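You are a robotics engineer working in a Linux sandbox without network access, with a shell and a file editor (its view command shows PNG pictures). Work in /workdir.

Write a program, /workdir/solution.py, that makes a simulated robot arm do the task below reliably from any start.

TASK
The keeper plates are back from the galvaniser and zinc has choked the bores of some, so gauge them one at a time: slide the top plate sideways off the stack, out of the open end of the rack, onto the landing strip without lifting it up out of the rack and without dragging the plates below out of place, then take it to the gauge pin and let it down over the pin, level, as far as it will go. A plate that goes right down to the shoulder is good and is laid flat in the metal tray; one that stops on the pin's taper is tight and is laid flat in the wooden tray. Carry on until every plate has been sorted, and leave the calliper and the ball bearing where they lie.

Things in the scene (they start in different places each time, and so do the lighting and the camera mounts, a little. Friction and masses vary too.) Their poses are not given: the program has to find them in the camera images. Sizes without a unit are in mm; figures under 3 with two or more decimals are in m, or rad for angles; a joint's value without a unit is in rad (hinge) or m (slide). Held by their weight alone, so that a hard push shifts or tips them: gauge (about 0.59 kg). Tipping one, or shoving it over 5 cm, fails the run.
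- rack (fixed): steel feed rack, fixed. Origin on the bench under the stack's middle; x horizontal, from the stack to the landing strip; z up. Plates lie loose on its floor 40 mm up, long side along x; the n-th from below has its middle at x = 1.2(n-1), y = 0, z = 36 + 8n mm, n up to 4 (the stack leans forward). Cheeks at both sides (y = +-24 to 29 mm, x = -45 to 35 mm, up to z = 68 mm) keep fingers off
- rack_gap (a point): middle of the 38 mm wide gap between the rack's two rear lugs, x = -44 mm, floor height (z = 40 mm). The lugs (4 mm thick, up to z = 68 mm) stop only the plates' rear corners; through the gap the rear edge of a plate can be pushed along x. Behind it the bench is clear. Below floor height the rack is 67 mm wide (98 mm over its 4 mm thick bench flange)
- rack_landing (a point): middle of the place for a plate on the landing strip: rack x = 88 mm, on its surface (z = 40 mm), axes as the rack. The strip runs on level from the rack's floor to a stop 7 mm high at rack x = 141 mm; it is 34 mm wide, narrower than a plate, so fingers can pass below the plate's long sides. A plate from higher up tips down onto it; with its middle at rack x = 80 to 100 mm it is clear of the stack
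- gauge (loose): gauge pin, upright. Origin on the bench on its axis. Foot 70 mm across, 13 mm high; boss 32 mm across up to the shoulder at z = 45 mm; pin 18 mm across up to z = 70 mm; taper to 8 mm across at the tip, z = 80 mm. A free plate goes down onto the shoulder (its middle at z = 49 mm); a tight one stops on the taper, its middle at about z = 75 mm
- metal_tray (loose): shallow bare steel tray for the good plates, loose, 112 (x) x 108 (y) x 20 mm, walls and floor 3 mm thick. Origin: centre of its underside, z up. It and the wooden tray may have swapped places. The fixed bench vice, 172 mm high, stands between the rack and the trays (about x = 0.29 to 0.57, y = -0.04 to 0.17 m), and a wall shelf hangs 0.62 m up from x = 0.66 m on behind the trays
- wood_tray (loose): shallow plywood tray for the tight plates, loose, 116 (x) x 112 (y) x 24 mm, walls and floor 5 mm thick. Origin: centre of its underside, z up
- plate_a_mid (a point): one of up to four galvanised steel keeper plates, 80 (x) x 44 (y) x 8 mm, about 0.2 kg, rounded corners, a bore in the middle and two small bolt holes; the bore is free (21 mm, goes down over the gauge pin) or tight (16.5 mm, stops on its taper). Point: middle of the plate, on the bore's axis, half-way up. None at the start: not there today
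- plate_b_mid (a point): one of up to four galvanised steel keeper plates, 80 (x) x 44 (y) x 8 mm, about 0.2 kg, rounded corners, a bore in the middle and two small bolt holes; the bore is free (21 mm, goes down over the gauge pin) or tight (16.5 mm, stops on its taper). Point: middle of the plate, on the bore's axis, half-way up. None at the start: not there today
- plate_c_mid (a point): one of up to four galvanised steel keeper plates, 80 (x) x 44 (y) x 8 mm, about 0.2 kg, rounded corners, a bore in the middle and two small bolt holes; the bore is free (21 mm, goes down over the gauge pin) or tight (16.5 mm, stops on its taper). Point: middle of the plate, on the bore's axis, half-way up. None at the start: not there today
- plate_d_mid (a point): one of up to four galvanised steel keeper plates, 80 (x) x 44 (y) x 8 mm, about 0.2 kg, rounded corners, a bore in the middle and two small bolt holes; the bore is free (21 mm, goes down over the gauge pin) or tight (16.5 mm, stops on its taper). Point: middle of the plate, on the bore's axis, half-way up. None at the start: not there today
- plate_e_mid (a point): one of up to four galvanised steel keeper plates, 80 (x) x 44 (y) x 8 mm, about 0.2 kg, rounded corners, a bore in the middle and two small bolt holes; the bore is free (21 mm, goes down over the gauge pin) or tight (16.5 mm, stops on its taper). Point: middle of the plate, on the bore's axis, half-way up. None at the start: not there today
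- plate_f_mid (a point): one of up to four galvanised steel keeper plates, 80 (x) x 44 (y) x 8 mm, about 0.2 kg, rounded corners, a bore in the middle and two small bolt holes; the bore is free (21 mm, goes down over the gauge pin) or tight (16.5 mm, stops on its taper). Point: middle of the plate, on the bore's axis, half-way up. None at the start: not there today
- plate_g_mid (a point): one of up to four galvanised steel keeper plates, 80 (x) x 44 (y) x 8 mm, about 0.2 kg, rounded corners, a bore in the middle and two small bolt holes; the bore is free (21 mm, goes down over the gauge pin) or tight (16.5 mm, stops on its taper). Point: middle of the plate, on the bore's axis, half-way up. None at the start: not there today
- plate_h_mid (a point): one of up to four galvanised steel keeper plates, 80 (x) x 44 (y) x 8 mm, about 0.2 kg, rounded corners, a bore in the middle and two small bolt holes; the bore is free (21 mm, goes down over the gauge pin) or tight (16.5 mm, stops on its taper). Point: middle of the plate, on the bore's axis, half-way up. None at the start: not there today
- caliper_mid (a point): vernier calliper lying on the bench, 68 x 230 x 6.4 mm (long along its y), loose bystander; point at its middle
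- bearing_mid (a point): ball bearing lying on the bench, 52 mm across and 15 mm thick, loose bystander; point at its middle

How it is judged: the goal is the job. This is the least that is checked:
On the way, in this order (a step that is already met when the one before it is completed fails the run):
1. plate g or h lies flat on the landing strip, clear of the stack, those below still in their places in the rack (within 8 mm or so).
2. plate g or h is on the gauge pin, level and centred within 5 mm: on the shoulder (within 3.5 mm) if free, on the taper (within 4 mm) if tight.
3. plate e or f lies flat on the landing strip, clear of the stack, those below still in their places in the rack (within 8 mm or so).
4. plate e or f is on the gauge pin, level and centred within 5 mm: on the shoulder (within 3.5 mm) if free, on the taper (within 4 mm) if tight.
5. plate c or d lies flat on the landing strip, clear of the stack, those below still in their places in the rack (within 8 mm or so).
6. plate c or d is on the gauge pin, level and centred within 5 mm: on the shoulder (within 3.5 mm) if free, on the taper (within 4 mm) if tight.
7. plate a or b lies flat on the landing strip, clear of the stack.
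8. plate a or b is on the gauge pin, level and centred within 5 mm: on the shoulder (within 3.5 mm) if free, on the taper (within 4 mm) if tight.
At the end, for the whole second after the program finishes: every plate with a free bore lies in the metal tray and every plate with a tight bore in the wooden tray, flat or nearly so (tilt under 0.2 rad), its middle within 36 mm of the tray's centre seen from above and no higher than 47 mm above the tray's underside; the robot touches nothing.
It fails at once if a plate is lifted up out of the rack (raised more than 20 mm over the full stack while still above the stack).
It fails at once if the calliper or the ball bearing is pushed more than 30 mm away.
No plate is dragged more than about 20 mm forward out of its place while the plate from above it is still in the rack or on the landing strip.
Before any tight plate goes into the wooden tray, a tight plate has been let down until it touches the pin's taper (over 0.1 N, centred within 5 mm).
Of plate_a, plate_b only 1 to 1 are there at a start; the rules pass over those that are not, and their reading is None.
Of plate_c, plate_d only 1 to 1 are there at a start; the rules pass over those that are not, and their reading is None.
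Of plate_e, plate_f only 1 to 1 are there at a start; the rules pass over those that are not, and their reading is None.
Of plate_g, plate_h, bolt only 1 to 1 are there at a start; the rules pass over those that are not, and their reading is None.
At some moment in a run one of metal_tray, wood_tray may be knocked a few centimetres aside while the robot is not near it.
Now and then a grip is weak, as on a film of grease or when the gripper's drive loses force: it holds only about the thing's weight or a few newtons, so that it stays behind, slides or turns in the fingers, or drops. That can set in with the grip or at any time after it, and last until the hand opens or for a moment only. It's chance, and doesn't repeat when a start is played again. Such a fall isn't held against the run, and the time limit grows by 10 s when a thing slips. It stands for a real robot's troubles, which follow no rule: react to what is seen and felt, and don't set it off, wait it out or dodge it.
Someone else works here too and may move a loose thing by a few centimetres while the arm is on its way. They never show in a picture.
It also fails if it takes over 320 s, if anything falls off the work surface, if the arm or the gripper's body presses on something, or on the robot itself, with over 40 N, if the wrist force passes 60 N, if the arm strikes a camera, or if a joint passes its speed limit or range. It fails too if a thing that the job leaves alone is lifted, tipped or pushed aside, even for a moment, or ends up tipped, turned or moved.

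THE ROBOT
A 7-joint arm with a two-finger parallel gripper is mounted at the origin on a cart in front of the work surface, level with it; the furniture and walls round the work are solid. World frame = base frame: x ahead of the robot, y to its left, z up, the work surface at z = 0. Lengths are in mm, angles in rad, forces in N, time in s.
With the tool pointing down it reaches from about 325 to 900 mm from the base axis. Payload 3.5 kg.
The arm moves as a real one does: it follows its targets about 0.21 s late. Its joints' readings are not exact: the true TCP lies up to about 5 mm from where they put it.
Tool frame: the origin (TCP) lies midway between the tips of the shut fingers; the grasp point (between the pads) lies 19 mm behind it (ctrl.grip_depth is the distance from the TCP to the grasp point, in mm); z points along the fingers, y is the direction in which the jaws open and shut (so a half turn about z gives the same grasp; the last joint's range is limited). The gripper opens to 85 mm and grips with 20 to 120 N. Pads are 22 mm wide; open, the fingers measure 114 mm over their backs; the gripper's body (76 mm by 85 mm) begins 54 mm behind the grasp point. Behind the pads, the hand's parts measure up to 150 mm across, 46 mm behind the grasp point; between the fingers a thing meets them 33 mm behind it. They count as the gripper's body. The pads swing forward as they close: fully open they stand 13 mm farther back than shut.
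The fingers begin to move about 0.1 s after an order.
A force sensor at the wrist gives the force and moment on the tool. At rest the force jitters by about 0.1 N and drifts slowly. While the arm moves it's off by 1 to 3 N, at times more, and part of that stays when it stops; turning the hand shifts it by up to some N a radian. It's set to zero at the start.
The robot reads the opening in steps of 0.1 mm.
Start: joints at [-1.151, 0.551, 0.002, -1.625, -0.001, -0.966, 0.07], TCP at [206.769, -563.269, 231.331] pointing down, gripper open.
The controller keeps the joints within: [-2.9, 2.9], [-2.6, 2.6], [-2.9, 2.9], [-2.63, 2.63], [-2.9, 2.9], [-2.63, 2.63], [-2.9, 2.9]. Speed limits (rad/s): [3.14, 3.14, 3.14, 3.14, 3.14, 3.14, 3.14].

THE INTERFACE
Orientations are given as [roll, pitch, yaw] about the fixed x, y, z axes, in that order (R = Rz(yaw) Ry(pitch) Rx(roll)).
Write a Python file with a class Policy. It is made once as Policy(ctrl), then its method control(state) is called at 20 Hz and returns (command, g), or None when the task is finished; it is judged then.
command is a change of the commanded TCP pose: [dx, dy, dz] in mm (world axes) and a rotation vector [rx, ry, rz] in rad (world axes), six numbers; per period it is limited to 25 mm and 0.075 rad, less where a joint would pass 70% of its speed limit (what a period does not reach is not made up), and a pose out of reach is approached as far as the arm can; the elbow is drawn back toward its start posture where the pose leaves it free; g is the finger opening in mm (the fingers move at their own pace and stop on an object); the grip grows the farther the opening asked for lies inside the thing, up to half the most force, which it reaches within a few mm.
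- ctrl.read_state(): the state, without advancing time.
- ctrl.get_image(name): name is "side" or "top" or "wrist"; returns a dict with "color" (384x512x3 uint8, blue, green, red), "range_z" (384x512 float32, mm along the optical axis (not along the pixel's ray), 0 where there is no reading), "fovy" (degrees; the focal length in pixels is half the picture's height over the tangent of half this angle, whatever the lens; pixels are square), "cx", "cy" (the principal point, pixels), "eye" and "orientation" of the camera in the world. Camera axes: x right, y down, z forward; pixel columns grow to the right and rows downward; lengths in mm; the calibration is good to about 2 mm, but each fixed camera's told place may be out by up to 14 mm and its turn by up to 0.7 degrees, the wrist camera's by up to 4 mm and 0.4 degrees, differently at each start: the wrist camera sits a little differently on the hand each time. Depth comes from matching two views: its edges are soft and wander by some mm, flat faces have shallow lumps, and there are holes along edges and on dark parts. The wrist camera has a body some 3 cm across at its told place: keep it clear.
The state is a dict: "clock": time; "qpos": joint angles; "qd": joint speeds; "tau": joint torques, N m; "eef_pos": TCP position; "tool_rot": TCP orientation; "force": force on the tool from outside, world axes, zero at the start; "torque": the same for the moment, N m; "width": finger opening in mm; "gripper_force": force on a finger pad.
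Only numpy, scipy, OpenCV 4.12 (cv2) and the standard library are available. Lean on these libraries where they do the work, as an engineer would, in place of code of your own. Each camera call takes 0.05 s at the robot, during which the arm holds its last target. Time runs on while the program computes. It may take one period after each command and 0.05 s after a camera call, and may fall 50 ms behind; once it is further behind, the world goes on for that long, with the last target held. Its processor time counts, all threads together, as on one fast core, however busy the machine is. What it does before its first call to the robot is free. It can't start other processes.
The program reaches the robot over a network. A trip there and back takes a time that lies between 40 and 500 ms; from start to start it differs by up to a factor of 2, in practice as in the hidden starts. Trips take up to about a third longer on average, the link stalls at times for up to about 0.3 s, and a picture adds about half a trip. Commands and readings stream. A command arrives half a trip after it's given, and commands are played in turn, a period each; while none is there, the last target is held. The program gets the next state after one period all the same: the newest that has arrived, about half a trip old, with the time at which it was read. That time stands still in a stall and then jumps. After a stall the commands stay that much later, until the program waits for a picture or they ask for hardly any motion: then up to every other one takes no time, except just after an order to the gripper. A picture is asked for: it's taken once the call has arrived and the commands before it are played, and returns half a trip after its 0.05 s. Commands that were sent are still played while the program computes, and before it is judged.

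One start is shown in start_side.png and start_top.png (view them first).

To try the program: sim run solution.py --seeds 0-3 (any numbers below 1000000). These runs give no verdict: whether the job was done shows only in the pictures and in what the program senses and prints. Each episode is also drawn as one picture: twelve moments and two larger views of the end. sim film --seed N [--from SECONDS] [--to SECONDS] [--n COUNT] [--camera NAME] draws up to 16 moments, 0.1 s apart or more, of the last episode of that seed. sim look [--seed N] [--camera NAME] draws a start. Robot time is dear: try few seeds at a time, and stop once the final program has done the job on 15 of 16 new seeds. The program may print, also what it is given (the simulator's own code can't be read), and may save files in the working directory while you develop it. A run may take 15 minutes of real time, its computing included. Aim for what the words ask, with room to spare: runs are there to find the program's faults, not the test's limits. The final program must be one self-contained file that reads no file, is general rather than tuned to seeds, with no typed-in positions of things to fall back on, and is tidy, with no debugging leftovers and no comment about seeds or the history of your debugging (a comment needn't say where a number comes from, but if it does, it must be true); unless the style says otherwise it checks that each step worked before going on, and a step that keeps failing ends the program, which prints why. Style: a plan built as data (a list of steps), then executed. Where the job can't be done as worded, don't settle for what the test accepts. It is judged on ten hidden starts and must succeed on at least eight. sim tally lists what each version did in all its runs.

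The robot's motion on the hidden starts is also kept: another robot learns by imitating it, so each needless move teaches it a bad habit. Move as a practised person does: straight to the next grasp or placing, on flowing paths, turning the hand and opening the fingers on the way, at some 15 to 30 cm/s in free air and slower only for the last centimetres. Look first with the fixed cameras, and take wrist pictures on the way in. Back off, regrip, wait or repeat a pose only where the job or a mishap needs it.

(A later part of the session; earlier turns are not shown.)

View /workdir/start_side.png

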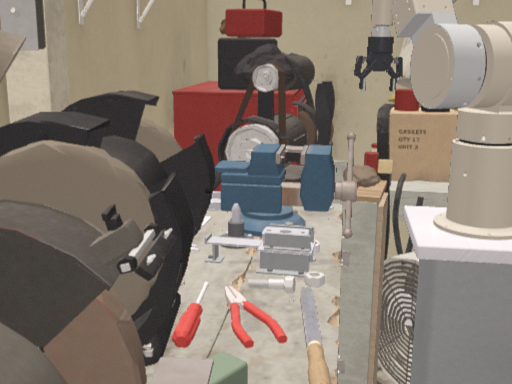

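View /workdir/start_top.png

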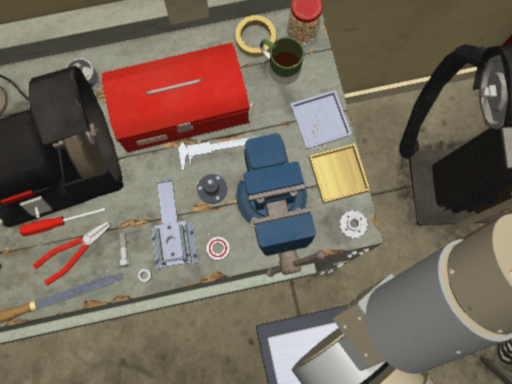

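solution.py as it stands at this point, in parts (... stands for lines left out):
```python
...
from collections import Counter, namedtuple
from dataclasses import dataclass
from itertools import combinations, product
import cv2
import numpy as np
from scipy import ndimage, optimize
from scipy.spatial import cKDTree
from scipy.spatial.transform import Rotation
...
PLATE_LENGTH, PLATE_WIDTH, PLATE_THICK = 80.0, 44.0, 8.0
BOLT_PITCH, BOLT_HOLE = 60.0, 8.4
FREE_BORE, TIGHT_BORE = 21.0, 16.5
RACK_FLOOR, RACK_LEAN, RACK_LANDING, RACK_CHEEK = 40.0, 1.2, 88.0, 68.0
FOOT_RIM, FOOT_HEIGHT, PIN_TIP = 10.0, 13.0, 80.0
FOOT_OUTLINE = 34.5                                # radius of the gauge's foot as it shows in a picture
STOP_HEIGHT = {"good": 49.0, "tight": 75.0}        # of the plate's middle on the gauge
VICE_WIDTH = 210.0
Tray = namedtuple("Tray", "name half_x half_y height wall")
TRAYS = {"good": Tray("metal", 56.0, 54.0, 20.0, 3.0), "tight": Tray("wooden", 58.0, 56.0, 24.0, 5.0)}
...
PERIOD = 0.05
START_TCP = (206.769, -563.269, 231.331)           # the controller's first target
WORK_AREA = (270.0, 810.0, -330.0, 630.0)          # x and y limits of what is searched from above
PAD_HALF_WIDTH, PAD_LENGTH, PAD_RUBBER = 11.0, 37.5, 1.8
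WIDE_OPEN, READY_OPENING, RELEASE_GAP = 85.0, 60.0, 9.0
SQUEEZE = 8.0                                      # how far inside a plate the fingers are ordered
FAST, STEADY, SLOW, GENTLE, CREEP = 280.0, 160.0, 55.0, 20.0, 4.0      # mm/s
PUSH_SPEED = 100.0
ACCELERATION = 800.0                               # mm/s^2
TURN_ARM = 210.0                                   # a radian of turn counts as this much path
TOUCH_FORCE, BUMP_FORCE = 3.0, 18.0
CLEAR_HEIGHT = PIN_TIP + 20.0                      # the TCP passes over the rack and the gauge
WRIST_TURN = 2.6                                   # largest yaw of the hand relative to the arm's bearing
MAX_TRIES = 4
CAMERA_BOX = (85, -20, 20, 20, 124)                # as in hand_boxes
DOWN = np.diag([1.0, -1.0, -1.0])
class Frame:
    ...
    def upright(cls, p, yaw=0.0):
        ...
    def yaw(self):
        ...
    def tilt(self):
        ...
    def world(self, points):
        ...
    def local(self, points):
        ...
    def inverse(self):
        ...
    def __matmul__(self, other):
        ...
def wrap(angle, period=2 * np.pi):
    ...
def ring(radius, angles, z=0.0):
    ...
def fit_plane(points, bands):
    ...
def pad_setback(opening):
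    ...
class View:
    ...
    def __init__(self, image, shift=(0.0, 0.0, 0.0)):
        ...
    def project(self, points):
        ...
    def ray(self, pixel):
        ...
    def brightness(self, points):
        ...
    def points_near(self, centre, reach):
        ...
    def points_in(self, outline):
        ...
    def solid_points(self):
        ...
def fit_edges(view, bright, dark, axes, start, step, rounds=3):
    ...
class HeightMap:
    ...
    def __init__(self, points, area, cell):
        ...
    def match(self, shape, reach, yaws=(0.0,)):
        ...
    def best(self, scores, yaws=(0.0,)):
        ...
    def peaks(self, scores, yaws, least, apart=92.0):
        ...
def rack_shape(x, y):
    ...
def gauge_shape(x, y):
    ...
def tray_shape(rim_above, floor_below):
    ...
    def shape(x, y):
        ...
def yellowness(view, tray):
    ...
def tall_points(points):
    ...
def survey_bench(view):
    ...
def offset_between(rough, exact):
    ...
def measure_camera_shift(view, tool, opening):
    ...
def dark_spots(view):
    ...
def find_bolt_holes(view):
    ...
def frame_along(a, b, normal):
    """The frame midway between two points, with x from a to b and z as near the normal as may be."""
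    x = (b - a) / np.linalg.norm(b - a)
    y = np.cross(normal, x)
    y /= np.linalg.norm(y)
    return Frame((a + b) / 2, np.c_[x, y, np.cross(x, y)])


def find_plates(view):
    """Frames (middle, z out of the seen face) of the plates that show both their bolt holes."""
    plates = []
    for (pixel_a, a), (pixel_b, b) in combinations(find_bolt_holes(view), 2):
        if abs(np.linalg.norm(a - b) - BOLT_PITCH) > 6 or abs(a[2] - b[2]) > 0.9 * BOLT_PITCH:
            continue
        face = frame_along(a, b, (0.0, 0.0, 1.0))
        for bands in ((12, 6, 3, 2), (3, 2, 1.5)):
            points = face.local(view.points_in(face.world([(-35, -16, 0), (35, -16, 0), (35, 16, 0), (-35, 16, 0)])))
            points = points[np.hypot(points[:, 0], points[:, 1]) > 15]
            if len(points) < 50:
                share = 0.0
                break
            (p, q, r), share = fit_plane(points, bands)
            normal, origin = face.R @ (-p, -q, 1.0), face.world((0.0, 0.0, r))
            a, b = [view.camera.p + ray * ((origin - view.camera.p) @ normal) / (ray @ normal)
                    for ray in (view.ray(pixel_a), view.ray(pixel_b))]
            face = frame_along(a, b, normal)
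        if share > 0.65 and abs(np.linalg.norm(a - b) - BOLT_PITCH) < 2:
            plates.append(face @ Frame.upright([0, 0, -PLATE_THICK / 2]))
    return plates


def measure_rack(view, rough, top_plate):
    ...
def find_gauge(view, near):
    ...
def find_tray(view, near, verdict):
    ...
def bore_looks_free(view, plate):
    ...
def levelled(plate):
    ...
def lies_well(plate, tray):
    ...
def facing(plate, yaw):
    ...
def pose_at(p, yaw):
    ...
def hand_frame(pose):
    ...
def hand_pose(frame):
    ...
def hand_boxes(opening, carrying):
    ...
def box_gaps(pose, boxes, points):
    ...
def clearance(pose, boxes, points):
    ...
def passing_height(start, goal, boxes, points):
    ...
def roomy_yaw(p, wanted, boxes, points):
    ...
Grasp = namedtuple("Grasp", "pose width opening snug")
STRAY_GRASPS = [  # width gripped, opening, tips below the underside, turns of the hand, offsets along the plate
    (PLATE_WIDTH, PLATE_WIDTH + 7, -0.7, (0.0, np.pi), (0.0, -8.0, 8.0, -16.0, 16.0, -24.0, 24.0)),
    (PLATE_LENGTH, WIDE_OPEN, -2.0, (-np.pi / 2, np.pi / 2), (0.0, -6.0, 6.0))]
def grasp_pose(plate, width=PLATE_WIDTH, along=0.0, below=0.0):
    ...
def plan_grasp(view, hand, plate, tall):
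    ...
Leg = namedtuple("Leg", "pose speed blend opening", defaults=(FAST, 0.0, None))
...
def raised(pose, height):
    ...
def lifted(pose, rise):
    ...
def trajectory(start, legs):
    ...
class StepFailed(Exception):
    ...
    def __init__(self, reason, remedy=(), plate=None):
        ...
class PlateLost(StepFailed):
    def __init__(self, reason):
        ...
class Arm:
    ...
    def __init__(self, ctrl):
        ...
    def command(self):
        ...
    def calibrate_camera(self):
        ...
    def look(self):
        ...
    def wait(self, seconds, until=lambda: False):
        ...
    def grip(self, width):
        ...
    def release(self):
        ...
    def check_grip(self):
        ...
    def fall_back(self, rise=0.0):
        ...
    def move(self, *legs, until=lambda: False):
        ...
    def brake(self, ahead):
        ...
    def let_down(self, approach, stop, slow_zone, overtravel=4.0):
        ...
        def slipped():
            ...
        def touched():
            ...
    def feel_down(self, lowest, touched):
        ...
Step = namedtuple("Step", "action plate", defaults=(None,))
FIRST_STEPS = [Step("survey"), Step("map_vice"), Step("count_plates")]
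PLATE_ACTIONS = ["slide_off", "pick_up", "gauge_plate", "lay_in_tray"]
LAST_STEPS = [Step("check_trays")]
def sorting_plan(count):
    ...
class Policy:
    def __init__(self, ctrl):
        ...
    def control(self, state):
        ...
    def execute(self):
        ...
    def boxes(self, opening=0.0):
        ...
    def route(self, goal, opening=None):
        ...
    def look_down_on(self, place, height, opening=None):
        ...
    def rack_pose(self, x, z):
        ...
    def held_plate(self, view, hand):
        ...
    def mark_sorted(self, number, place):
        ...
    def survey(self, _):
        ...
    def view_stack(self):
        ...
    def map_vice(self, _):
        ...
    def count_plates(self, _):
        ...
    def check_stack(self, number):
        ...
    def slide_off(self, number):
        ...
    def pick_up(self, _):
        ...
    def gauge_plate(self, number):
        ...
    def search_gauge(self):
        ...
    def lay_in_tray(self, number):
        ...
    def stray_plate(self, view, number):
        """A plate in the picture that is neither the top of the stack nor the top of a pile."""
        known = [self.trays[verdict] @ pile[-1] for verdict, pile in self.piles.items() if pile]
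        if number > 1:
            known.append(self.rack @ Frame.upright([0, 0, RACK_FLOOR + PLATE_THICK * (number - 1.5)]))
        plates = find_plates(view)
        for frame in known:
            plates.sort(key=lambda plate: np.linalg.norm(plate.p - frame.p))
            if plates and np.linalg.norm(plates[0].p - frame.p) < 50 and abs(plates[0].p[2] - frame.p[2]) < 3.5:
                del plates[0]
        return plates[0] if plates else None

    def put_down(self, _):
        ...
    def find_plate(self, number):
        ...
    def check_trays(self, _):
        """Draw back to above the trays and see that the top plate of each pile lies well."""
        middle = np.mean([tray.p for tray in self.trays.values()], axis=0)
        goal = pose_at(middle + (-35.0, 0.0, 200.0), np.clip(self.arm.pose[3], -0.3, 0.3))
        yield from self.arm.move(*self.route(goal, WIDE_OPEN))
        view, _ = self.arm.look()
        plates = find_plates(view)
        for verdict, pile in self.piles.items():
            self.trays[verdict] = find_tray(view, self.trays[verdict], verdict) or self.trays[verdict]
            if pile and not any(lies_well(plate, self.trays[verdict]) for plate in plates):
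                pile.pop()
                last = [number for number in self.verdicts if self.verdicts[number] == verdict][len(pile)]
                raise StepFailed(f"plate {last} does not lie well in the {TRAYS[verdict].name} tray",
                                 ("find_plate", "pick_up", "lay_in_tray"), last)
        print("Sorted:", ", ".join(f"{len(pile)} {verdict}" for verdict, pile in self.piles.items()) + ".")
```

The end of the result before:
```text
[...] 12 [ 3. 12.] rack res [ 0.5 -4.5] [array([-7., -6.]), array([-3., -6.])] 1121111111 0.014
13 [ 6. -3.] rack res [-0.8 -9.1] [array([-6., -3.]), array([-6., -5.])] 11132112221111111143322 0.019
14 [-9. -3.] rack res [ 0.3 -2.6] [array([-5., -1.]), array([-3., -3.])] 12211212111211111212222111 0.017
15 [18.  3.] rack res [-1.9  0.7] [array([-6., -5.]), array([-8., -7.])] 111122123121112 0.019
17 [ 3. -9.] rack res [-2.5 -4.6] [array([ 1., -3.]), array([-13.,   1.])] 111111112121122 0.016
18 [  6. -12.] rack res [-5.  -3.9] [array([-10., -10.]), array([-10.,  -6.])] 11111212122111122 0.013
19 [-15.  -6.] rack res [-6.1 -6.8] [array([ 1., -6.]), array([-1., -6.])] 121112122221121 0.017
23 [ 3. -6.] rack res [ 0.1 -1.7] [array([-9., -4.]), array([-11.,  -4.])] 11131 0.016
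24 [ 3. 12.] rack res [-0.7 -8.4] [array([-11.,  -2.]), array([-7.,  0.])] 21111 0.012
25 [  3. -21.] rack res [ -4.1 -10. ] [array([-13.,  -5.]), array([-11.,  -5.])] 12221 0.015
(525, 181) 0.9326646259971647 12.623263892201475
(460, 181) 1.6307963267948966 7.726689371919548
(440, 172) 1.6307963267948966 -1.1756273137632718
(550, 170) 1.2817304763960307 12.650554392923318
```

```bash
cd /workdir; python3 - <<'E'
import pickle,glob
from solution import *
np.set_printoptions(precision=1,suppress=True,linewidth=220)
tot=0
for r in range(26):
    d=pickle.load(open(f'data/r{r}.pkl','rb'));M=Frame(*d['mount']);rack=Frame.upright(*d['rack'])
    for i,p in enumerate(d['pics'][2:-1],2):
        v=View(p,d['shift']);h=v.camera@M.inverse();tot+=1
        for q in find_plates(v):
            x,y,z=rack.local(q.p)
            ok=np.linalg.norm(q.p-h.p)<25 or (abs(y)<5 and abs(x)<6 and z>40) or (abs(y)<6 and 78<x<100 and z>40) or (q.p[1]<0 and q.tilt<.05 and q.p[2]<35 and q.p[0]>425)
            if not ok and (r not in (8,9,10,11,12,13,14) or i<5):
                u=q.local(v.xyz[v.valid]);print(r,i,q.p,np.array([x,y,z]),round(q.tilt,2),round(q.yaw,2))
print(tot)
E
```

```text
5 2 [561.  339.8  -7.5] [168.3  41.2  -5.1] 0.01 2.46
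5 5 [602.4 343.7  -7.6] [208.8  50.6  -5.2] 0.01 -2.22
5 8 [602.4 343.6  -7.6] [208.7  50.4  -5.2] 0.0 -2.23
6 4 [402.2 262.8  -5.4] [ 11.3 -73.6  -4. ] 0.01 -2.4
6 10 [402.5 263.3  -5.3] [ 11.7 -73.2  -3.9] 0.01 -2.4
7 12 [605.1 342.   -5.9] [223.7  48.7  -5.8] 0.01 -2.23
9 2 [ 384.6 -102.7   -4.7] [  31.6 -435.    -2.2] 0.01 -1.69
10 2 [ 384.6 -102.7   -4.7] [  32.9 -435.1   -2.2] 0.01 -1.69
12 4 [391.7 263.3  -5.2] [ 11.1 -71.7  -3.7] 0.01 -1.82
14 3 [431.  394.8  -6.6] [37.  71.9 -5.2] 0.01 1.08
14 4 [431.  466.   -7.6] [ 40.3 143.1  -6.3] 0.01 2.09
15 10 [415.9 263.   -5.7] [ 53.3 -55.3  -3.7] 0.01 -1.96
16 3 [430.6 467.6  -7.6] [ 42.7 137.8  -4.5] 0.0 2.09
19 3 [361.7 582.4  -8.9] [-55.7 246.4  -7.3] 0.01 1.74
21 3 [430.6 467.6  -7.6] [ 42.7 137.8  -4.5] 0.0 2.09
21 5 [453.3 385.2  -8.5] [73.2 57.9 -5.3] 0.01 2.42
23 5 [451.3 383.5  -8.8] [54.6 58.7 -4.9] 0.02 2.41
24 2 [455.7 385.9  -8.2] [53.  71.  -5.6] 0.02 2.47
25 3 [421.2 382.3  -6.5] [47.9 59.6 -4.8] 0.02 0.61
25 5 [401.2 475.5  -7.9] [ 33.7 153.8  -6.1] 0.02 2.13
299
```

```bash
cd /workdir; cp solution.py dev/sprev.py; python3 - <<'E'
s=open('solution.py').read()
def R(a,b):
    global s
    assert s.count(a)==1,a
    s=s.replace(a,b)
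R('''            points = face.local(view.points_in(face.world([(-35, -16, 0), (35, -16, 0), (35, 16, 0), (-35, 16, 0)])))
''','''            points = points_on(view, face, 35, 16)
''')
R('''        if share > 0.65 and abs(np.linalg.norm(a - b) - BOLT_PITCH) < 2:
            plates.append(face @ Frame.upright([0, 0, -PLATE_THICK / 2]))
''','''        if share < 0.65 or abs(np.linalg.norm(a - b) - BOLT_PITCH) > 2:
            continue
        x, y, z = points_on(view, face, PLATE_LENGTH / 2 + 12, PLATE_WIDTH / 2 + 12).T
        around = (np.abs(x) > PLATE_LENGTH / 2 + 4) | (np.abs(y) > PLATE_WIDTH / 2 + 4)
        if np.sum(around & (np.abs(z) < 2.5)) < 0.4 * around.sum():        # unlike two stains on the bench
            plates.append(face @ Frame.upright([0, 0, -PLATE_THICK / 2]))
''')
R('''def find_plates(''','''def points_on(view, face, half_x, half_y):
    """The points seen inside a rectangle on a frame's x-y plane, in that frame."""
    corners = np.array([(-1, -1, 0), (1, -1, 0), (1, 1, 0), (-1, 1, 0)]) * (half_x, half_y, 0)
    return face.local(view.points_in(face.world(corners)))


def find_plates(''')
open('solution.py','w').write(s)
E
python3 - <<'E'
import pickle,sys;sys.path.insert(0,'dev')
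import sprev
from solution import *
np.set_printoptions(precision=1,suppress=True,linewidth=220)
T=[];F=[]
for r in range(26):
    d=pickle.load(open(f'data/r{r}.pkl','rb'))
    for i,p in enumerate(d['pics'][2:-1],2):
        v=View(p,d['shift'])
        for q in sprev.find_plates(v):
            x,y,z=points_on(v,Frame(q.p,q.R)@Frame.upright([0,0,4]),52,34).T;a=(abs(x)>44)|(abs(y)>26)
            (T if q.p[2]>-2 else F).append(round(float((a&(abs(z)<2.5)).sum()/a.sum()),2))
print(len(T),sorted(T)[-10:],sorted(F))
E
```

```text
379 [0.13, 0.13, 0.14, 0.14, 0.15, 0.16, 0.16, 0.18, 0.25, 0.25] [0.28, 0.31, 0.31, 0.31, 0.35, 0.38, 0.38, 0.39, 0.5, 0.52, 0.54, 0.59, 0.6, 0.6, 0.6, 0.6, 0.62, 0.72, 0.73, 0.75, 0.75, 0.75, 0.76, 0.77, 0.79, 0.79, 0.81, 0.84, 0.93, 0.96, 0.98]
```

```bash
cd /workdir; python3 - <<'E'
s=open('solution.py').read()
a='''        plates = find_plates(view)
        for frame in known:'''
assert s.count(a)==1
s=s.replace(a,'''        plates = [plate for plate in find_plates(view) if plate.p[2] > self.rack.p[2]]
        for frame in known:''')
open('solution.py','w').write(s)
E
awk 'length>120{print FILENAME": "FNR}' solution.py; sim run solution.py --seeds 103 | grep -v drawn;  sim run solution.py --seeds 106 | grep -v drawn; sed -n '1,/^# -* room for the hand/p' solution.py
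```

```text
seed 103: ran (55.1 s, 0.43 s of it while the program computed)
  peaks (forces smoothed over 0.04 s; joint_speed as a share of its limit): {'wrist_N': 14.32, 'joint_speed': 0.37}; upsets: ['gauge was moved 18 mm at 4.0 s', 'wood_tray knocked at 23.4 s']
  printed:
    3 plates in the rack.
    Plate 3 stops 48.3 mm up: good.
    Plate 2 stops 48.4 mm up: good.
    Plate 1 stops 74.1 mm up: tight.
    Sorted: 2 good, 1 tight.
1 run
seed 106: ran (53.73 s, 0.51 s of it while the program computed)
  peaks (forces smoothed over 0.04 s; joint_speed as a share of its limit): {'wrist_N': 12.85, 'joint_speed': 0.21}; upsets: ['metal_tray knocked at 45.1 s']
  printed:
    3 plates in the rack.
    Plate 3 stops 74.4 mm up: tight.
    Plate 2 stops 48.9 mm up: good.
    Plate 1 stops 74.5 mm up: tight.
    49.0 s, check_trays: plate 2 does not lie well in the metal tray.
    Sorted: 1 good, 2 tight.
1 run
"""Gauge a stack of keeper plates and sort them into two trays.

Each plate is pushed off the stack with the shut fingertips, picked up from the landing strip, let
down over the gauge pin and laid in the tray that its stopping height calls for. The job is a list
of steps; a step that fails names the steps that put it right, and one that keeps failing ends the
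program. Lengths are in mm, angles in rad, forces in N.
"""
from collections import Counter, namedtuple
from dataclasses import dataclass
from itertools import combinations, product

import cv2
import numpy as np
from scipy import ndimage, optimize
from scipy.spatial import cKDTree
from scipy.spatial.transform import Rotation

cv2.setNumThreads(1)

# The parts.
PLATE_LENGTH, PLATE_WIDTH, PLATE_THICK = 80.0, 44.0, 8.0
BOLT_PITCH, BOLT_HOLE = 60.0, 8.4
FREE_BORE, TIGHT_BORE = 21.0, 16.5
RACK_FLOOR, RACK_LEAN, RACK_LANDING, RACK_CHEEK = 40.0, 1.2, 88.0, 68.0
FOOT_RIM, FOOT_HEIGHT, PIN_TIP = 10.0, 13.0, 80.0
FOOT_OUTLINE = 34.5                                # radius of the gauge's foot as it shows in a picture
STOP_HEIGHT = {"good": 49.0, "tight": 75.0}        # of the plate's middle on the gauge
VICE_WIDTH = 210.0
Tray = namedtuple("Tray", "name half_x half_y height wall")
TRAYS = {"good": Tray("metal", 56.0, 54.0, 20.0, 3.0), "tight": Tray("wooden", 58.0, 56.0, 24.0, 5.0)}

# The robot.
PERIOD = 0.05
START_TCP = (206.769, -563.269, 231.331)           # the controller's first target
WORK_AREA = (270.0, 810.0, -330.0, 630.0)          # x and y limits of what is searched from above
PAD_HALF_WIDTH, PAD_LENGTH, PAD_RUBBER = 11.0, 37.5, 1.8
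WIDE_OPEN, READY_OPENING, RELEASE_GAP = 85.0, 60.0, 9.0
SQUEEZE = 8.0                                      # how far inside a plate the fingers are ordered
FAST, STEADY, SLOW, GENTLE, CREEP = 280.0, 160.0, 55.0, 20.0, 4.0      # mm/s
PUSH_SPEED = 100.0
ACCELERATION = 800.0                               # mm/s^2
TURN_ARM = 210.0                                   # a radian of turn counts as this much path
TOUCH_FORCE, BUMP_FORCE = 3.0, 18.0
CLEAR_HEIGHT = PIN_TIP + 20.0                      # the TCP passes over the rack and the gauge
WRIST_TURN = 2.6                                   # largest yaw of the hand relative to the arm's bearing
MAX_TRIES = 4
CAMERA_BOX = (85, -20, 20, 20, 124)                # as in hand_boxes
DOWN = np.diag([1.0, -1.0, -1.0])


# ---------------------------------------------------------------- geometry

@dataclass
class Frame:
    """A rigid pose: origin p and rotation matrix R."""
    p: np.ndarray
    R: np.ndarray

    @classmethod
    def upright(cls, p, yaw=0.0):
        return cls(np.array(p, float), Rotation.from_euler("z", yaw).as_matrix())

    @property
    def yaw(self):
        return np.arctan2(self.R[1, 0], self.R[0, 0])

    @property
    def tilt(self):
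        return np.arccos(min(1.0, abs(self.R[2, 2])))

    def world(self, points):
        return np.asarray(points) @ self.R.T + self.p

    def local(self, points):
        return (np.asarray(points) - self.p) @ self.R

    def inverse(self):
        return Frame(-self.p @ self.R, self.R.T)

    def __matmul__(self, other):
        return Frame(self.world(other.p), self.R @ other.R)


def wrap(angle, period=2 * np.pi):
    return (angle + period / 2) % period - period / 2


def ring(radius, angles, z=0.0):
    return np.stack([radius * np.cos(angles), radius * np.sin(angles), np.full(len(angles), z)], -1)


def fit_plane(points, bands):
    """Fit z = a x + b y + c, keeping ever narrower bands. Returns (a, b, c) and the inlier share."""
    design = np.c_[points[:, :2], np.ones(len(points))]
    coef = np.array([0.0, 0.0, np.median(points[:, 2])])
    for band in bands:
        keep = np.abs(design @ coef - points[:, 2]) < band
        if keep.sum() < 10:
            return coef, 0.0
        coef = np.linalg.lstsq(design[keep], points[keep, 2], rcond=None)[0]
    return coef, keep.mean()


def pad_setback(opening):
    """How far the pads' tips stand behind the TCP, as they swing back on opening."""
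    return 13.0 * max(0.0, (opening - 12.0) / 73.0) ** 2.25


# ---------------------------------------------------------------- pictures

class View:
    """A colour and depth picture, with its points in the world."""

    def __init__(self, image, shift=(0.0, 0.0, 0.0)):
        """shift corrects the camera's told place, in camera axes."""
        self.color, self.depth = image["color"], image["range_z"]
        self.gray = cv2.cvtColor(self.color, cv2.COLOR_BGR2GRAY).astype(np.float32)
        rows, cols = self.depth.shape
        self.focal = rows / 2 / np.tan(np.radians(image["fovy"]) / 2)
        self.centre = np.array([image["cx"], image["cy"]])
        R = Rotation.from_euler("xyz", image["orientation"]).as_matrix()
        self.camera = Frame(image["eye"] + R @ shift, R)
        u = ((np.arange(cols) - self.centre[0]) / self.focal).astype(np.float32)
        v = ((np.arange(rows) - self.centre[1]) / self.focal).astype(np.float32)
        self.xyz = cv2.transform(cv2.merge([self.depth * u, self.depth * v[:, None], self.depth]),
                                 np.c_[R, self.camera.p])
        self.valid = self.depth > 0

    def project(self, points):
        q = self.camera.local(points)
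        return q[..., :2] / q[..., 2:] * self.focal + self.centre

    def ray(self, pixel):
        return self.camera.R @ np.r_[(pixel - self.centre) / self.focal, 1.0]

    def brightness(self, points):
        """Grey level where the points appear; nan outside the picture."""
        uv = self.project(points)
        return ndimage.map_coordinates(self.gray, [uv[..., 1], uv[..., 0]], order=1, cval=np.nan)

    def points_near(self, centre, reach):
        x, y = self.xyz[..., 0], self.xyz[..., 1]
        return self.xyz[self.valid & (np.abs(x - np.float32(centre[0])) < reach)
                        & (np.abs(y - np.float32(centre[1])) < reach)]

    def points_in(self, outline):
        """The points seen inside a convex outline given in the world."""
        mask = np.zeros(self.depth.shape, np.uint8)
        cv2.fillConvexPoly(mask, np.round(self.project(outline)).astype(np.int32), 1)
        return self.xyz[(mask > 0) & self.valid]

    def solid_points(self):
        """The points, less those that float between the two sides of a depth edge."""
        kernel = np.ones((3, 3), np.uint8)
        nearest = cv2.erode(np.where(self.valid, self.depth, np.float32(1e5)), kernel)
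        return self.xyz[self.valid & (cv2.dilate(self.depth, kernel) - nearest < 0.025 * self.depth)]


def fit_edges(view, bright, dark, axes, start, step, rounds=3):
    """Shift a model along the axes until its point pairs straddle edges, bright side to dark side.

    Searches ever finer grids. Returns the shift and each pair's contrast there."""
    best = np.array(start, float)
    offsets = np.stack(np.meshgrid(*[np.arange(-3, 4)] * len(axes)), -1).reshape(-1, len(axes))
    for _ in range(rounds):
        trials = best + step * offsets
        shifts = (trials @ axes)[:, None]
        a, b = view.brightness(bright + shifts), view.brightness(dark + shifts)
        contrast = np.nan_to_num((a - b) / (a + b + 10))
        winner = contrast.sum(1).argmax()
        best, step = trials[winner], step / 3
    return best, contrast[winner]


class HeightMap:
    """Heights on a square grid, in which shapes made of level patches can be looked for."""

    def __init__(self, points, area, cell):
        self.corner, self.cell = np.array([area[0], area[2]]), cell
        shape = (int((area[1] - area[0]) / cell), int((area[3] - area[2]) / cell))
        index = np.round((points[:, :2] - self.corner) / cell).astype(int)
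        inside = ((index >= 0) & (index < shape)).all(1)
        flat = np.ravel_multi_index(index[inside].T, shape)
        count = np.bincount(flat, minlength=np.prod(shape)).reshape(shape)
        total = np.bincount(flat, points[inside, 2].clip(-3), np.prod(shape)).reshape(shape)
        self.seen = count > 0
        self.height = (total / np.maximum(count, 1)).astype(np.float32)

    def match(self, shape, reach, yaws=(0.0,)):
        """Score, from -1 to 1, of the shape centred on each cell, for each yaw.

        shape(x, y) lists (mask, lowest, highest, weight): where which heights are expected."""
        n = int(reach / self.cell)
        gx, gy = np.mgrid[-n:n + 1, -n:n + 1] * self.cell
        scores, votes = [], None
        for yaw in yaws:
            c, s = np.cos(yaw), np.sin(yaw)
            patches = shape(c * gx + s * gy, c * gy - s * gx)
            if votes is None:
                votes = [np.where((self.height > low) & (self.height < high), np.float32(1), np.float32(-1))
                         * self.seen for _, low, high, _ in patches]
            scores.append(sum(cv2.filter2D(vote, -1, (mask * weight / mask.sum()).astype(np.float32),
                                           borderType=cv2.BORDER_CONSTANT)
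                              for vote, (mask, _, _, weight) in zip(votes, patches)))
        return np.array(scores)

    def best(self, scores, yaws=(0.0,)):
        """The frame on the bench with the highest score, and that score."""
        k, i, j = np.unravel_index(scores.argmax(), scores.shape)
        return Frame.upright([*(self.corner + self.cell * np.array([i, j])), 0.0], yaws[k]), scores[k, i, j]

    def peaks(self, scores, yaws, least, apart=92.0):
        """The frames of the best two matches that lie apart, as far as they score enough."""
        frames, n = [], int(apart / self.cell)
        for _ in range(2):
            frame, score = self.best(scores, yaws)
            if score > least:
                frames.append(frame)
            i, j = np.round((frame.p[:2] - self.corner) / self.cell).astype(int)
            scores[:, max(i - n, 0):i + n + 1, max(j - n, 0):j + n + 1] = -1
        return frames


def rack_shape(x, y):
    """Centred half-way between the stack and the landing place."""
    x, y = x + RACK_LANDING / 2, np.abs(y)
    return [((np.abs(x) < 36) & (y < 24), 36, 85, 0.3),
            ((x > 55) & (x < 135) & (y < 13), 28, 50, 0.35),
            ((x > 60) & (x < 135) & (y > 25) & (y < 40) | (x > -70) & (x < -52) & (y < 30), -9, 20, 0.35)]


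def gauge_shape(x, y):
    r = np.hypot(x, y)
    return [(r < 14, 28, 90, 0.35), ((r > 22) & (r < 34), 6, 26, 0.4), ((r > 37) & (r < 46), -9, 7, 0.25)]


def tray_shape(rim_above, floor_below):
    """Either tray: a rim with lower ground on both sides of it."""
    def shape(x, y):
        out = np.maximum(np.abs(x) - 55, np.abs(y) - 53)
        return [(np.abs(out) < 2.5, rim_above, 32, 0.5),
                ((out > -15) & (out < -8), -1, floor_below, 0.3),
                ((out > 8) & (out < 14), -9, rim_above, 0.2)]
    return shape


def yellowness(view, tray):
    """How much blue is lacking from the floor along a tray's walls."""
    spots = tray.world([(x, y, 4.0) for x in (-42, 0, 42) for y in (-40, 0, 40) if x or y])
    u, v = np.round(view.project(spots)).astype(int).T
    blue, _, red = view.color[v.clip(0, view.gray.shape[0] - 1), u.clip(0, view.gray.shape[1] - 1)].T
    return 1 - np.percentile(blue / (red + 1.0), 30)


def tall_points(points):
    """The highest point of every 6 mm square that stands taller than the rack and the gauge."""
    tall = points[points[:, 2] > PIN_TIP + 10]
    tall = tall[np.argsort(-tall[:, 2])]
    return tall[np.unique(tall[:, :2] // 6 @ (4096, 1), return_index=True)[1]]


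def survey_bench(view):
    """From the top camera: rough frames of the things by name, and the points that stand tall."""
    points = view.solid_points()
    x0, x1, y0, y1 = WORK_AREA
    points = points[(points[:, 0] > x0) & (points[:, 0] < x1) & (points[:, 1] > y0) & (points[:, 1] < y1)]
    (a, b, c), _ = fit_plane(points[np.abs(points[:, 2]) < 35][::7], (15, 8, 5, 4))
    points[:, 2] -= a * points[:, 0] + b * points[:, 1] + c
    ground = HeightMap(points, WORK_AREA, 4.0)
    found = {}
    yaws = np.radians(np.arange(-40, 41, 4))
    middle, score = ground.best(ground.match(rack_shape, 120, yaws), yaws)
    if score > 0.5:
        found["rack"] = middle @ Frame.upright([-RACK_LANDING / 2, 0, 0])
    gauge, score = ground.best(ground.match(gauge_shape, 48))
    if score > 0.3:
        found["gauge"] = gauge
    yaws = np.radians(np.arange(-45, 45, 5))
    scores = ground.match(tray_shape(7, 9), 92, yaws)
    scores[:, :, int((middle.p[1] - VICE_WIDTH - y0) / ground.cell):] = -1     # the trays are beyond the vice
    trays = sorted(ground.peaks(scores, yaws, 0.22), key=lambda tray: yellowness(view, tray))
    if len(trays) == 2 and yellowness(view, trays[1]) > yellowness(view, trays[0]) + 0.08:
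        found["good"], found["tight"] = trays
    return found, tall_points(points)


def offset_between(rough, exact):
    """The level shift that lays one set of tall points best over another."""
    area = (*np.add((exact[:, 0].min(), exact[:, 0].max()), (-60, 60)),
            *np.add((exact[:, 1].min(), exact[:, 1].max()), (-60, 60)))
    cell, slack = 3.0, 14
    moved, fixed = [cv2.GaussianBlur(cv2.dilate(HeightMap(points, area, cell).height, np.ones((3, 3))), (0, 0), 2)
                    for points in (rough, exact)]
    overlap = cv2.matchTemplate(moved, fixed[slack:-slack, slack:-slack], cv2.TM_CCORR)
    return np.r_[(slack - np.array(np.unravel_index(overlap.argmax(), overlap.shape))) * cell, 0.0]


def measure_camera_shift(view, tool, opening):
    """The error in the wrist camera's told place (camera axes), from the edges of the open pads."""
    bright, dark = [], []
    base = -pad_setback(opening) - PAD_LENGTH
    for side in (-1, 1):
        inner = opening / 2 + PAD_RUBBER
        for z in base + np.linspace(3, 33, 8):         # the pad's metal beside its rubber
            bright.append((PAD_HALF_WIDTH, side * (inner + 0.5), z))
            dark.append((PAD_HALF_WIDTH, side * (inner - 0.5), z))
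        for y in inner + np.linspace(1, 4, 4):         # the pad's lit base beside its side
            bright.append((PAD_HALF_WIDTH - 0.6, side * y, base))
            dark.append((PAD_HALF_WIDTH, side * y, base + 0.9))
    shift, contrast = fit_edges(view, tool.world(bright), tool.world(dark), view.camera.R.T, np.zeros(3), 1.5, 3)
    return -shift, contrast


def dark_spots(view):
    """Label image, label and bounding box of each roundish spot darker than its surround, darkest first."""
    surround = cv2.morphologyEx(view.gray, cv2.MORPH_CLOSE, np.ones((25, 25), np.uint8))
    for level in (0.6, 0.74, 0.86):                    # highlights can make a hole look pale
        dark = ((view.gray < level * surround) & (surround > 60)).astype(np.uint8)
        _, labels, stats, _ = cv2.connectedComponentsWithStats(dark, connectivity=4)
        u, v, w, h, area = stats.T
        round_spots = (area >= 10) & (area <= 450) & (area > 0.6 * w * h) & (w < 2.5 * h) & (h < 2.5 * w)
        for label in np.flatnonzero(round_spots & (u >= 3) & (v >= 3)):
            yield labels, label, stats[label]


def find_bolt_holes(view):
    """Pixels and rough places of the dark spots that have a bolt hole's size."""
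    holes = []
    for labels, label, (u, v, w, h, area) in dark_spots(view):
        if any(u <= pixel[0] < u + w and v <= pixel[1] < v + h for pixel, _ in holes):
            continue
        window = np.s_[v - 3:v + h + 3, u - 3:u + w + 3]
        depths = view.depth[window][view.valid[window]]
        if len(depths) < 10:
            continue
        depth = np.median(depths)
        if not 0.65 < np.sqrt(4 * area / np.pi) * depth / view.focal / BOLT_HOLE < 1.35:
            continue
        spot = (labels[window] == label).astype(np.uint8)
        grown = cv2.dilate(spot, np.ones((3, 3), np.uint8)) > 0
        patch = view.gray[window]
        moments = cv2.moments((np.median(patch[~grown]) - patch).clip(0) * grown)
        if moments["m00"] > 0:
            pixel = np.array([u - 3 + moments["m10"] / moments["m00"], v - 3 + moments["m01"] / moments["m00"]])
            holes.append((pixel, view.camera.p + depth * view.ray(pixel)))
    return holes


def frame_along(a, b, normal):
    """The frame midway between two points, with x from a to b and z as near the normal as may be."""
    x = (b - a) / np.linalg.norm(b - a)
    y = np.cross(normal, x)
    y /= np.linalg.norm(y)
    return Frame((a + b) / 2, np.c_[x, y, np.cross(x, y)])


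def points_on(view, face, half_x, half_y):
    """The points seen inside a rectangle on a frame's x-y plane, in that frame."""
    corners = np.array([(-1, -1, 0), (1, -1, 0), (1, 1, 0), (-1, 1, 0)]) * (half_x, half_y, 0)
    return face.local(view.points_in(face.world(corners)))


def find_plates(view):
    """Frames (middle, z out of the seen face) of the plates that show both their bolt holes."""
    plates = []
    for (pixel_a, a), (pixel_b, b) in combinations(find_bolt_holes(view), 2):
        if abs(np.linalg.norm(a - b) - BOLT_PITCH) > 6 or abs(a[2] - b[2]) > 0.9 * BOLT_PITCH:
            continue
        face = frame_along(a, b, (0.0, 0.0, 1.0))
        for bands in ((12, 6, 3, 2), (3, 2, 1.5)):
            points = points_on(view, face, 35, 16)
            points = points[np.hypot(points[:, 0], points[:, 1]) > 15]
            if len(points) < 50:
                share = 0.0
                break
            (p, q, r), share = fit_plane(points, bands)
            normal, origin = face.R @ (-p, -q, 1.0), face.world((0.0, 0.0, r))
            a, b = [view.camera.p + ray * ((origin - view.camera.p) @ normal) / (ray @ normal)
                    for ray in (view.ray(pixel_a), view.ray(pixel_b))]
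            face = frame_along(a, b, normal)
        if share < 0.65 or abs(np.linalg.norm(a - b) - BOLT_PITCH) > 2:
            continue
        x, y, z = points_on(view, face, PLATE_LENGTH / 2 + 12, PLATE_WIDTH / 2 + 12).T
        around = (np.abs(x) > PLATE_LENGTH / 2 + 4) | (np.abs(y) > PLATE_WIDTH / 2 + 4)
        if np.sum(around & (np.abs(z) < 2.5)) < 0.4 * around.sum():        # unlike two stains on the bench
            plates.append(face @ Frame.upright([0, 0, -PLATE_THICK / 2]))
    return plates


def measure_rack(view, rough, top_plate):
    """The rack's frame and the number of plates in it, from the strip, the cheeks and the top plate."""
    rack = Frame.upright([*top_plate.p[:2], 0.0], rough.yaw + wrap(top_plate.yaw - rough.yaw, np.pi))
    x, y, z = rack.local(view.points_near(rack.p, 150)).T
    strip = (x > 60) & (x < 130) & (np.abs(y) < 35) & (np.abs(z - RACK_FLOOR) < 10)
    if strip.sum() < 300:
        return None
    floor = np.median(z[strip])
    cheeks = (np.abs(x) < 30) & (np.abs(y) < 40) & (np.abs(z - floor + RACK_FLOOR - RACK_CHEEK) < 9)
    if cheeks.sum() < 100:
        return None
    rear, front = [rack.world((np.median(x[part]), np.mean(np.percentile(y[part], (2, 98))), floor - RACK_FLOOR))
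                   for part in (cheeks, strip)]
    axis = frame_along(rear, front, (0.0, 0.0, 1.0))
    count = round((top_plate.p[2] - floor) / PLATE_THICK + 0.5)
    return axis @ Frame.upright([axis.local(top_plate.p)[0] - RACK_LEAN * (count - 1), 0, 0]), count


def find_gauge(view, near):
    """The gauge's frame, looked for around where it last was: roughly by its heights, then by its outline."""
    points = view.points_near(near, 110)
    points = points[points[:, 2] < PIN_TIP + 4]
    ground = HeightMap(points, (near[0] - 110, near[0] + 110, near[1] - 110, near[1] + 110), 2.0)
    matches = ground.peaks(ground.match(gauge_shape, 48), (0.0,), 0.15, apart=45.0)
    rough = min(matches, key=lambda frame: np.linalg.norm((frame.p - near)[:2]), default=None)
    if rough is None or np.linalg.norm((rough.p - near)[:2]) > 62:
        return None
    x, y, z = rough.local(points).T
    on_foot = (np.abs(np.hypot(x, y) - 26) < 5) & (np.abs(z - FOOT_HEIGHT) < 7)
    if on_foot.sum() < 40:
        return None
    rough.p[2] = np.median(z[on_foot]) - FOOT_HEIGHT
    # The outline is the foot's lower edge on the camera's side and its rim on the far side.
    angles = np.arange(0, 2 * np.pi, 0.06)
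    near_side = ring(1.0, angles) @ rough.local(view.camera.p) > FOOT_OUTLINE
    outside, inside = [rough.world(ring(FOOT_OUTLINE + d, angles) + np.outer(~near_side, (0, 0, FOOT_RIM)))
                       for d in (0.8, -0.8)]
    tall = view.valid & (view.xyz[..., 2] > rough.p[2] + 30)
    hidden = cv2.dilate(tall.astype(np.uint8), np.ones((9, 9), np.uint8))
    uv = view.project(outside)
    clear = ndimage.map_coordinates(hidden, [uv[:, 1], uv[:, 0]], order=0, cval=1) == 0
    if clear.sum() < 30:
        return None
    shift, contrast = fit_edges(view, outside[clear], inside[clear], np.eye(3)[:2], np.zeros(2), 1.3)
    return Frame.upright(rough.p + np.r_[shift, 0.0]) if np.median(contrast) > 0.08 else None


def find_tray(view, near, verdict):
    """The frame of the tray for plates with this verdict, looked for around where it last was."""
    reach = 166
    points = view.points_near(near.p, reach)
    area = (near.p[0] - reach, near.p[0] + reach, near.p[1] - reach, near.p[1] + reach)
    ground = HeightMap(points[points[:, 2] < 60], area, 2.0)
    yaws = near.yaw + np.radians(np.arange(-24, 25, 4))
    for tray in ground.peaks(ground.match(tray_shape(11, 11), 86, yaws), yaws, 0.35):
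        moved = np.linalg.norm((tray.p - near.p)[:2])
        right_colour = (yellowness(view, tray) > 0.08) == (TRAYS[verdict].name == "wooden")
        if moved < (110 if right_colour else 35):
            break
    else:
        return None
    x, y, z = tray.local(points).T
    floor = (np.abs(x) < 45) & (np.abs(y) < 43) & (np.abs(z - TRAYS[verdict].wall) < 4)
    if floor.sum() < 100:
        return None
    tray.p[2] = np.median(z[floor]) - TRAYS[verdict].wall
    return tray


def bore_looks_free(view, plate):
    """Whether the band between the two bore sizes, on the far side, differs from the plate's face."""
    eye = plate.local(view.camera.p)
    angles = np.arctan2(-eye[1], -eye[0]) + np.linspace(-1.0, 1.0, 15)
    band, face = [view.brightness(plate.world(ring(radius, angles, PLATE_THICK / 2)))
                  for radius in ((FREE_BORE + TIGHT_BORE) / 4, FREE_BORE / 2 + 3)]
    return np.median(band / face) < 0.75


def levelled(plate):
    """The plate's frame without a tilt too small to matter."""
    return Frame.upright(plate.p, plate.yaw) if plate.tilt < 0.03 else plate


def lies_well(plate, tray):
    """Whether a plate lies flat near a tray's middle."""
    return plate.tilt < 0.12 and np.linalg.norm((plate.p - tray.p)[:2]) < 31.0


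def facing(plate, yaw):
    """The plate's frame, or the same turned end for end, whichever points nearer to yaw."""
    return plate @ Frame.upright([0, 0, 0], np.pi) if abs(wrap(plate.yaw - yaw)) > np.pi / 2 else plate


# ---------------------------------------------------------------- room for the hand
```

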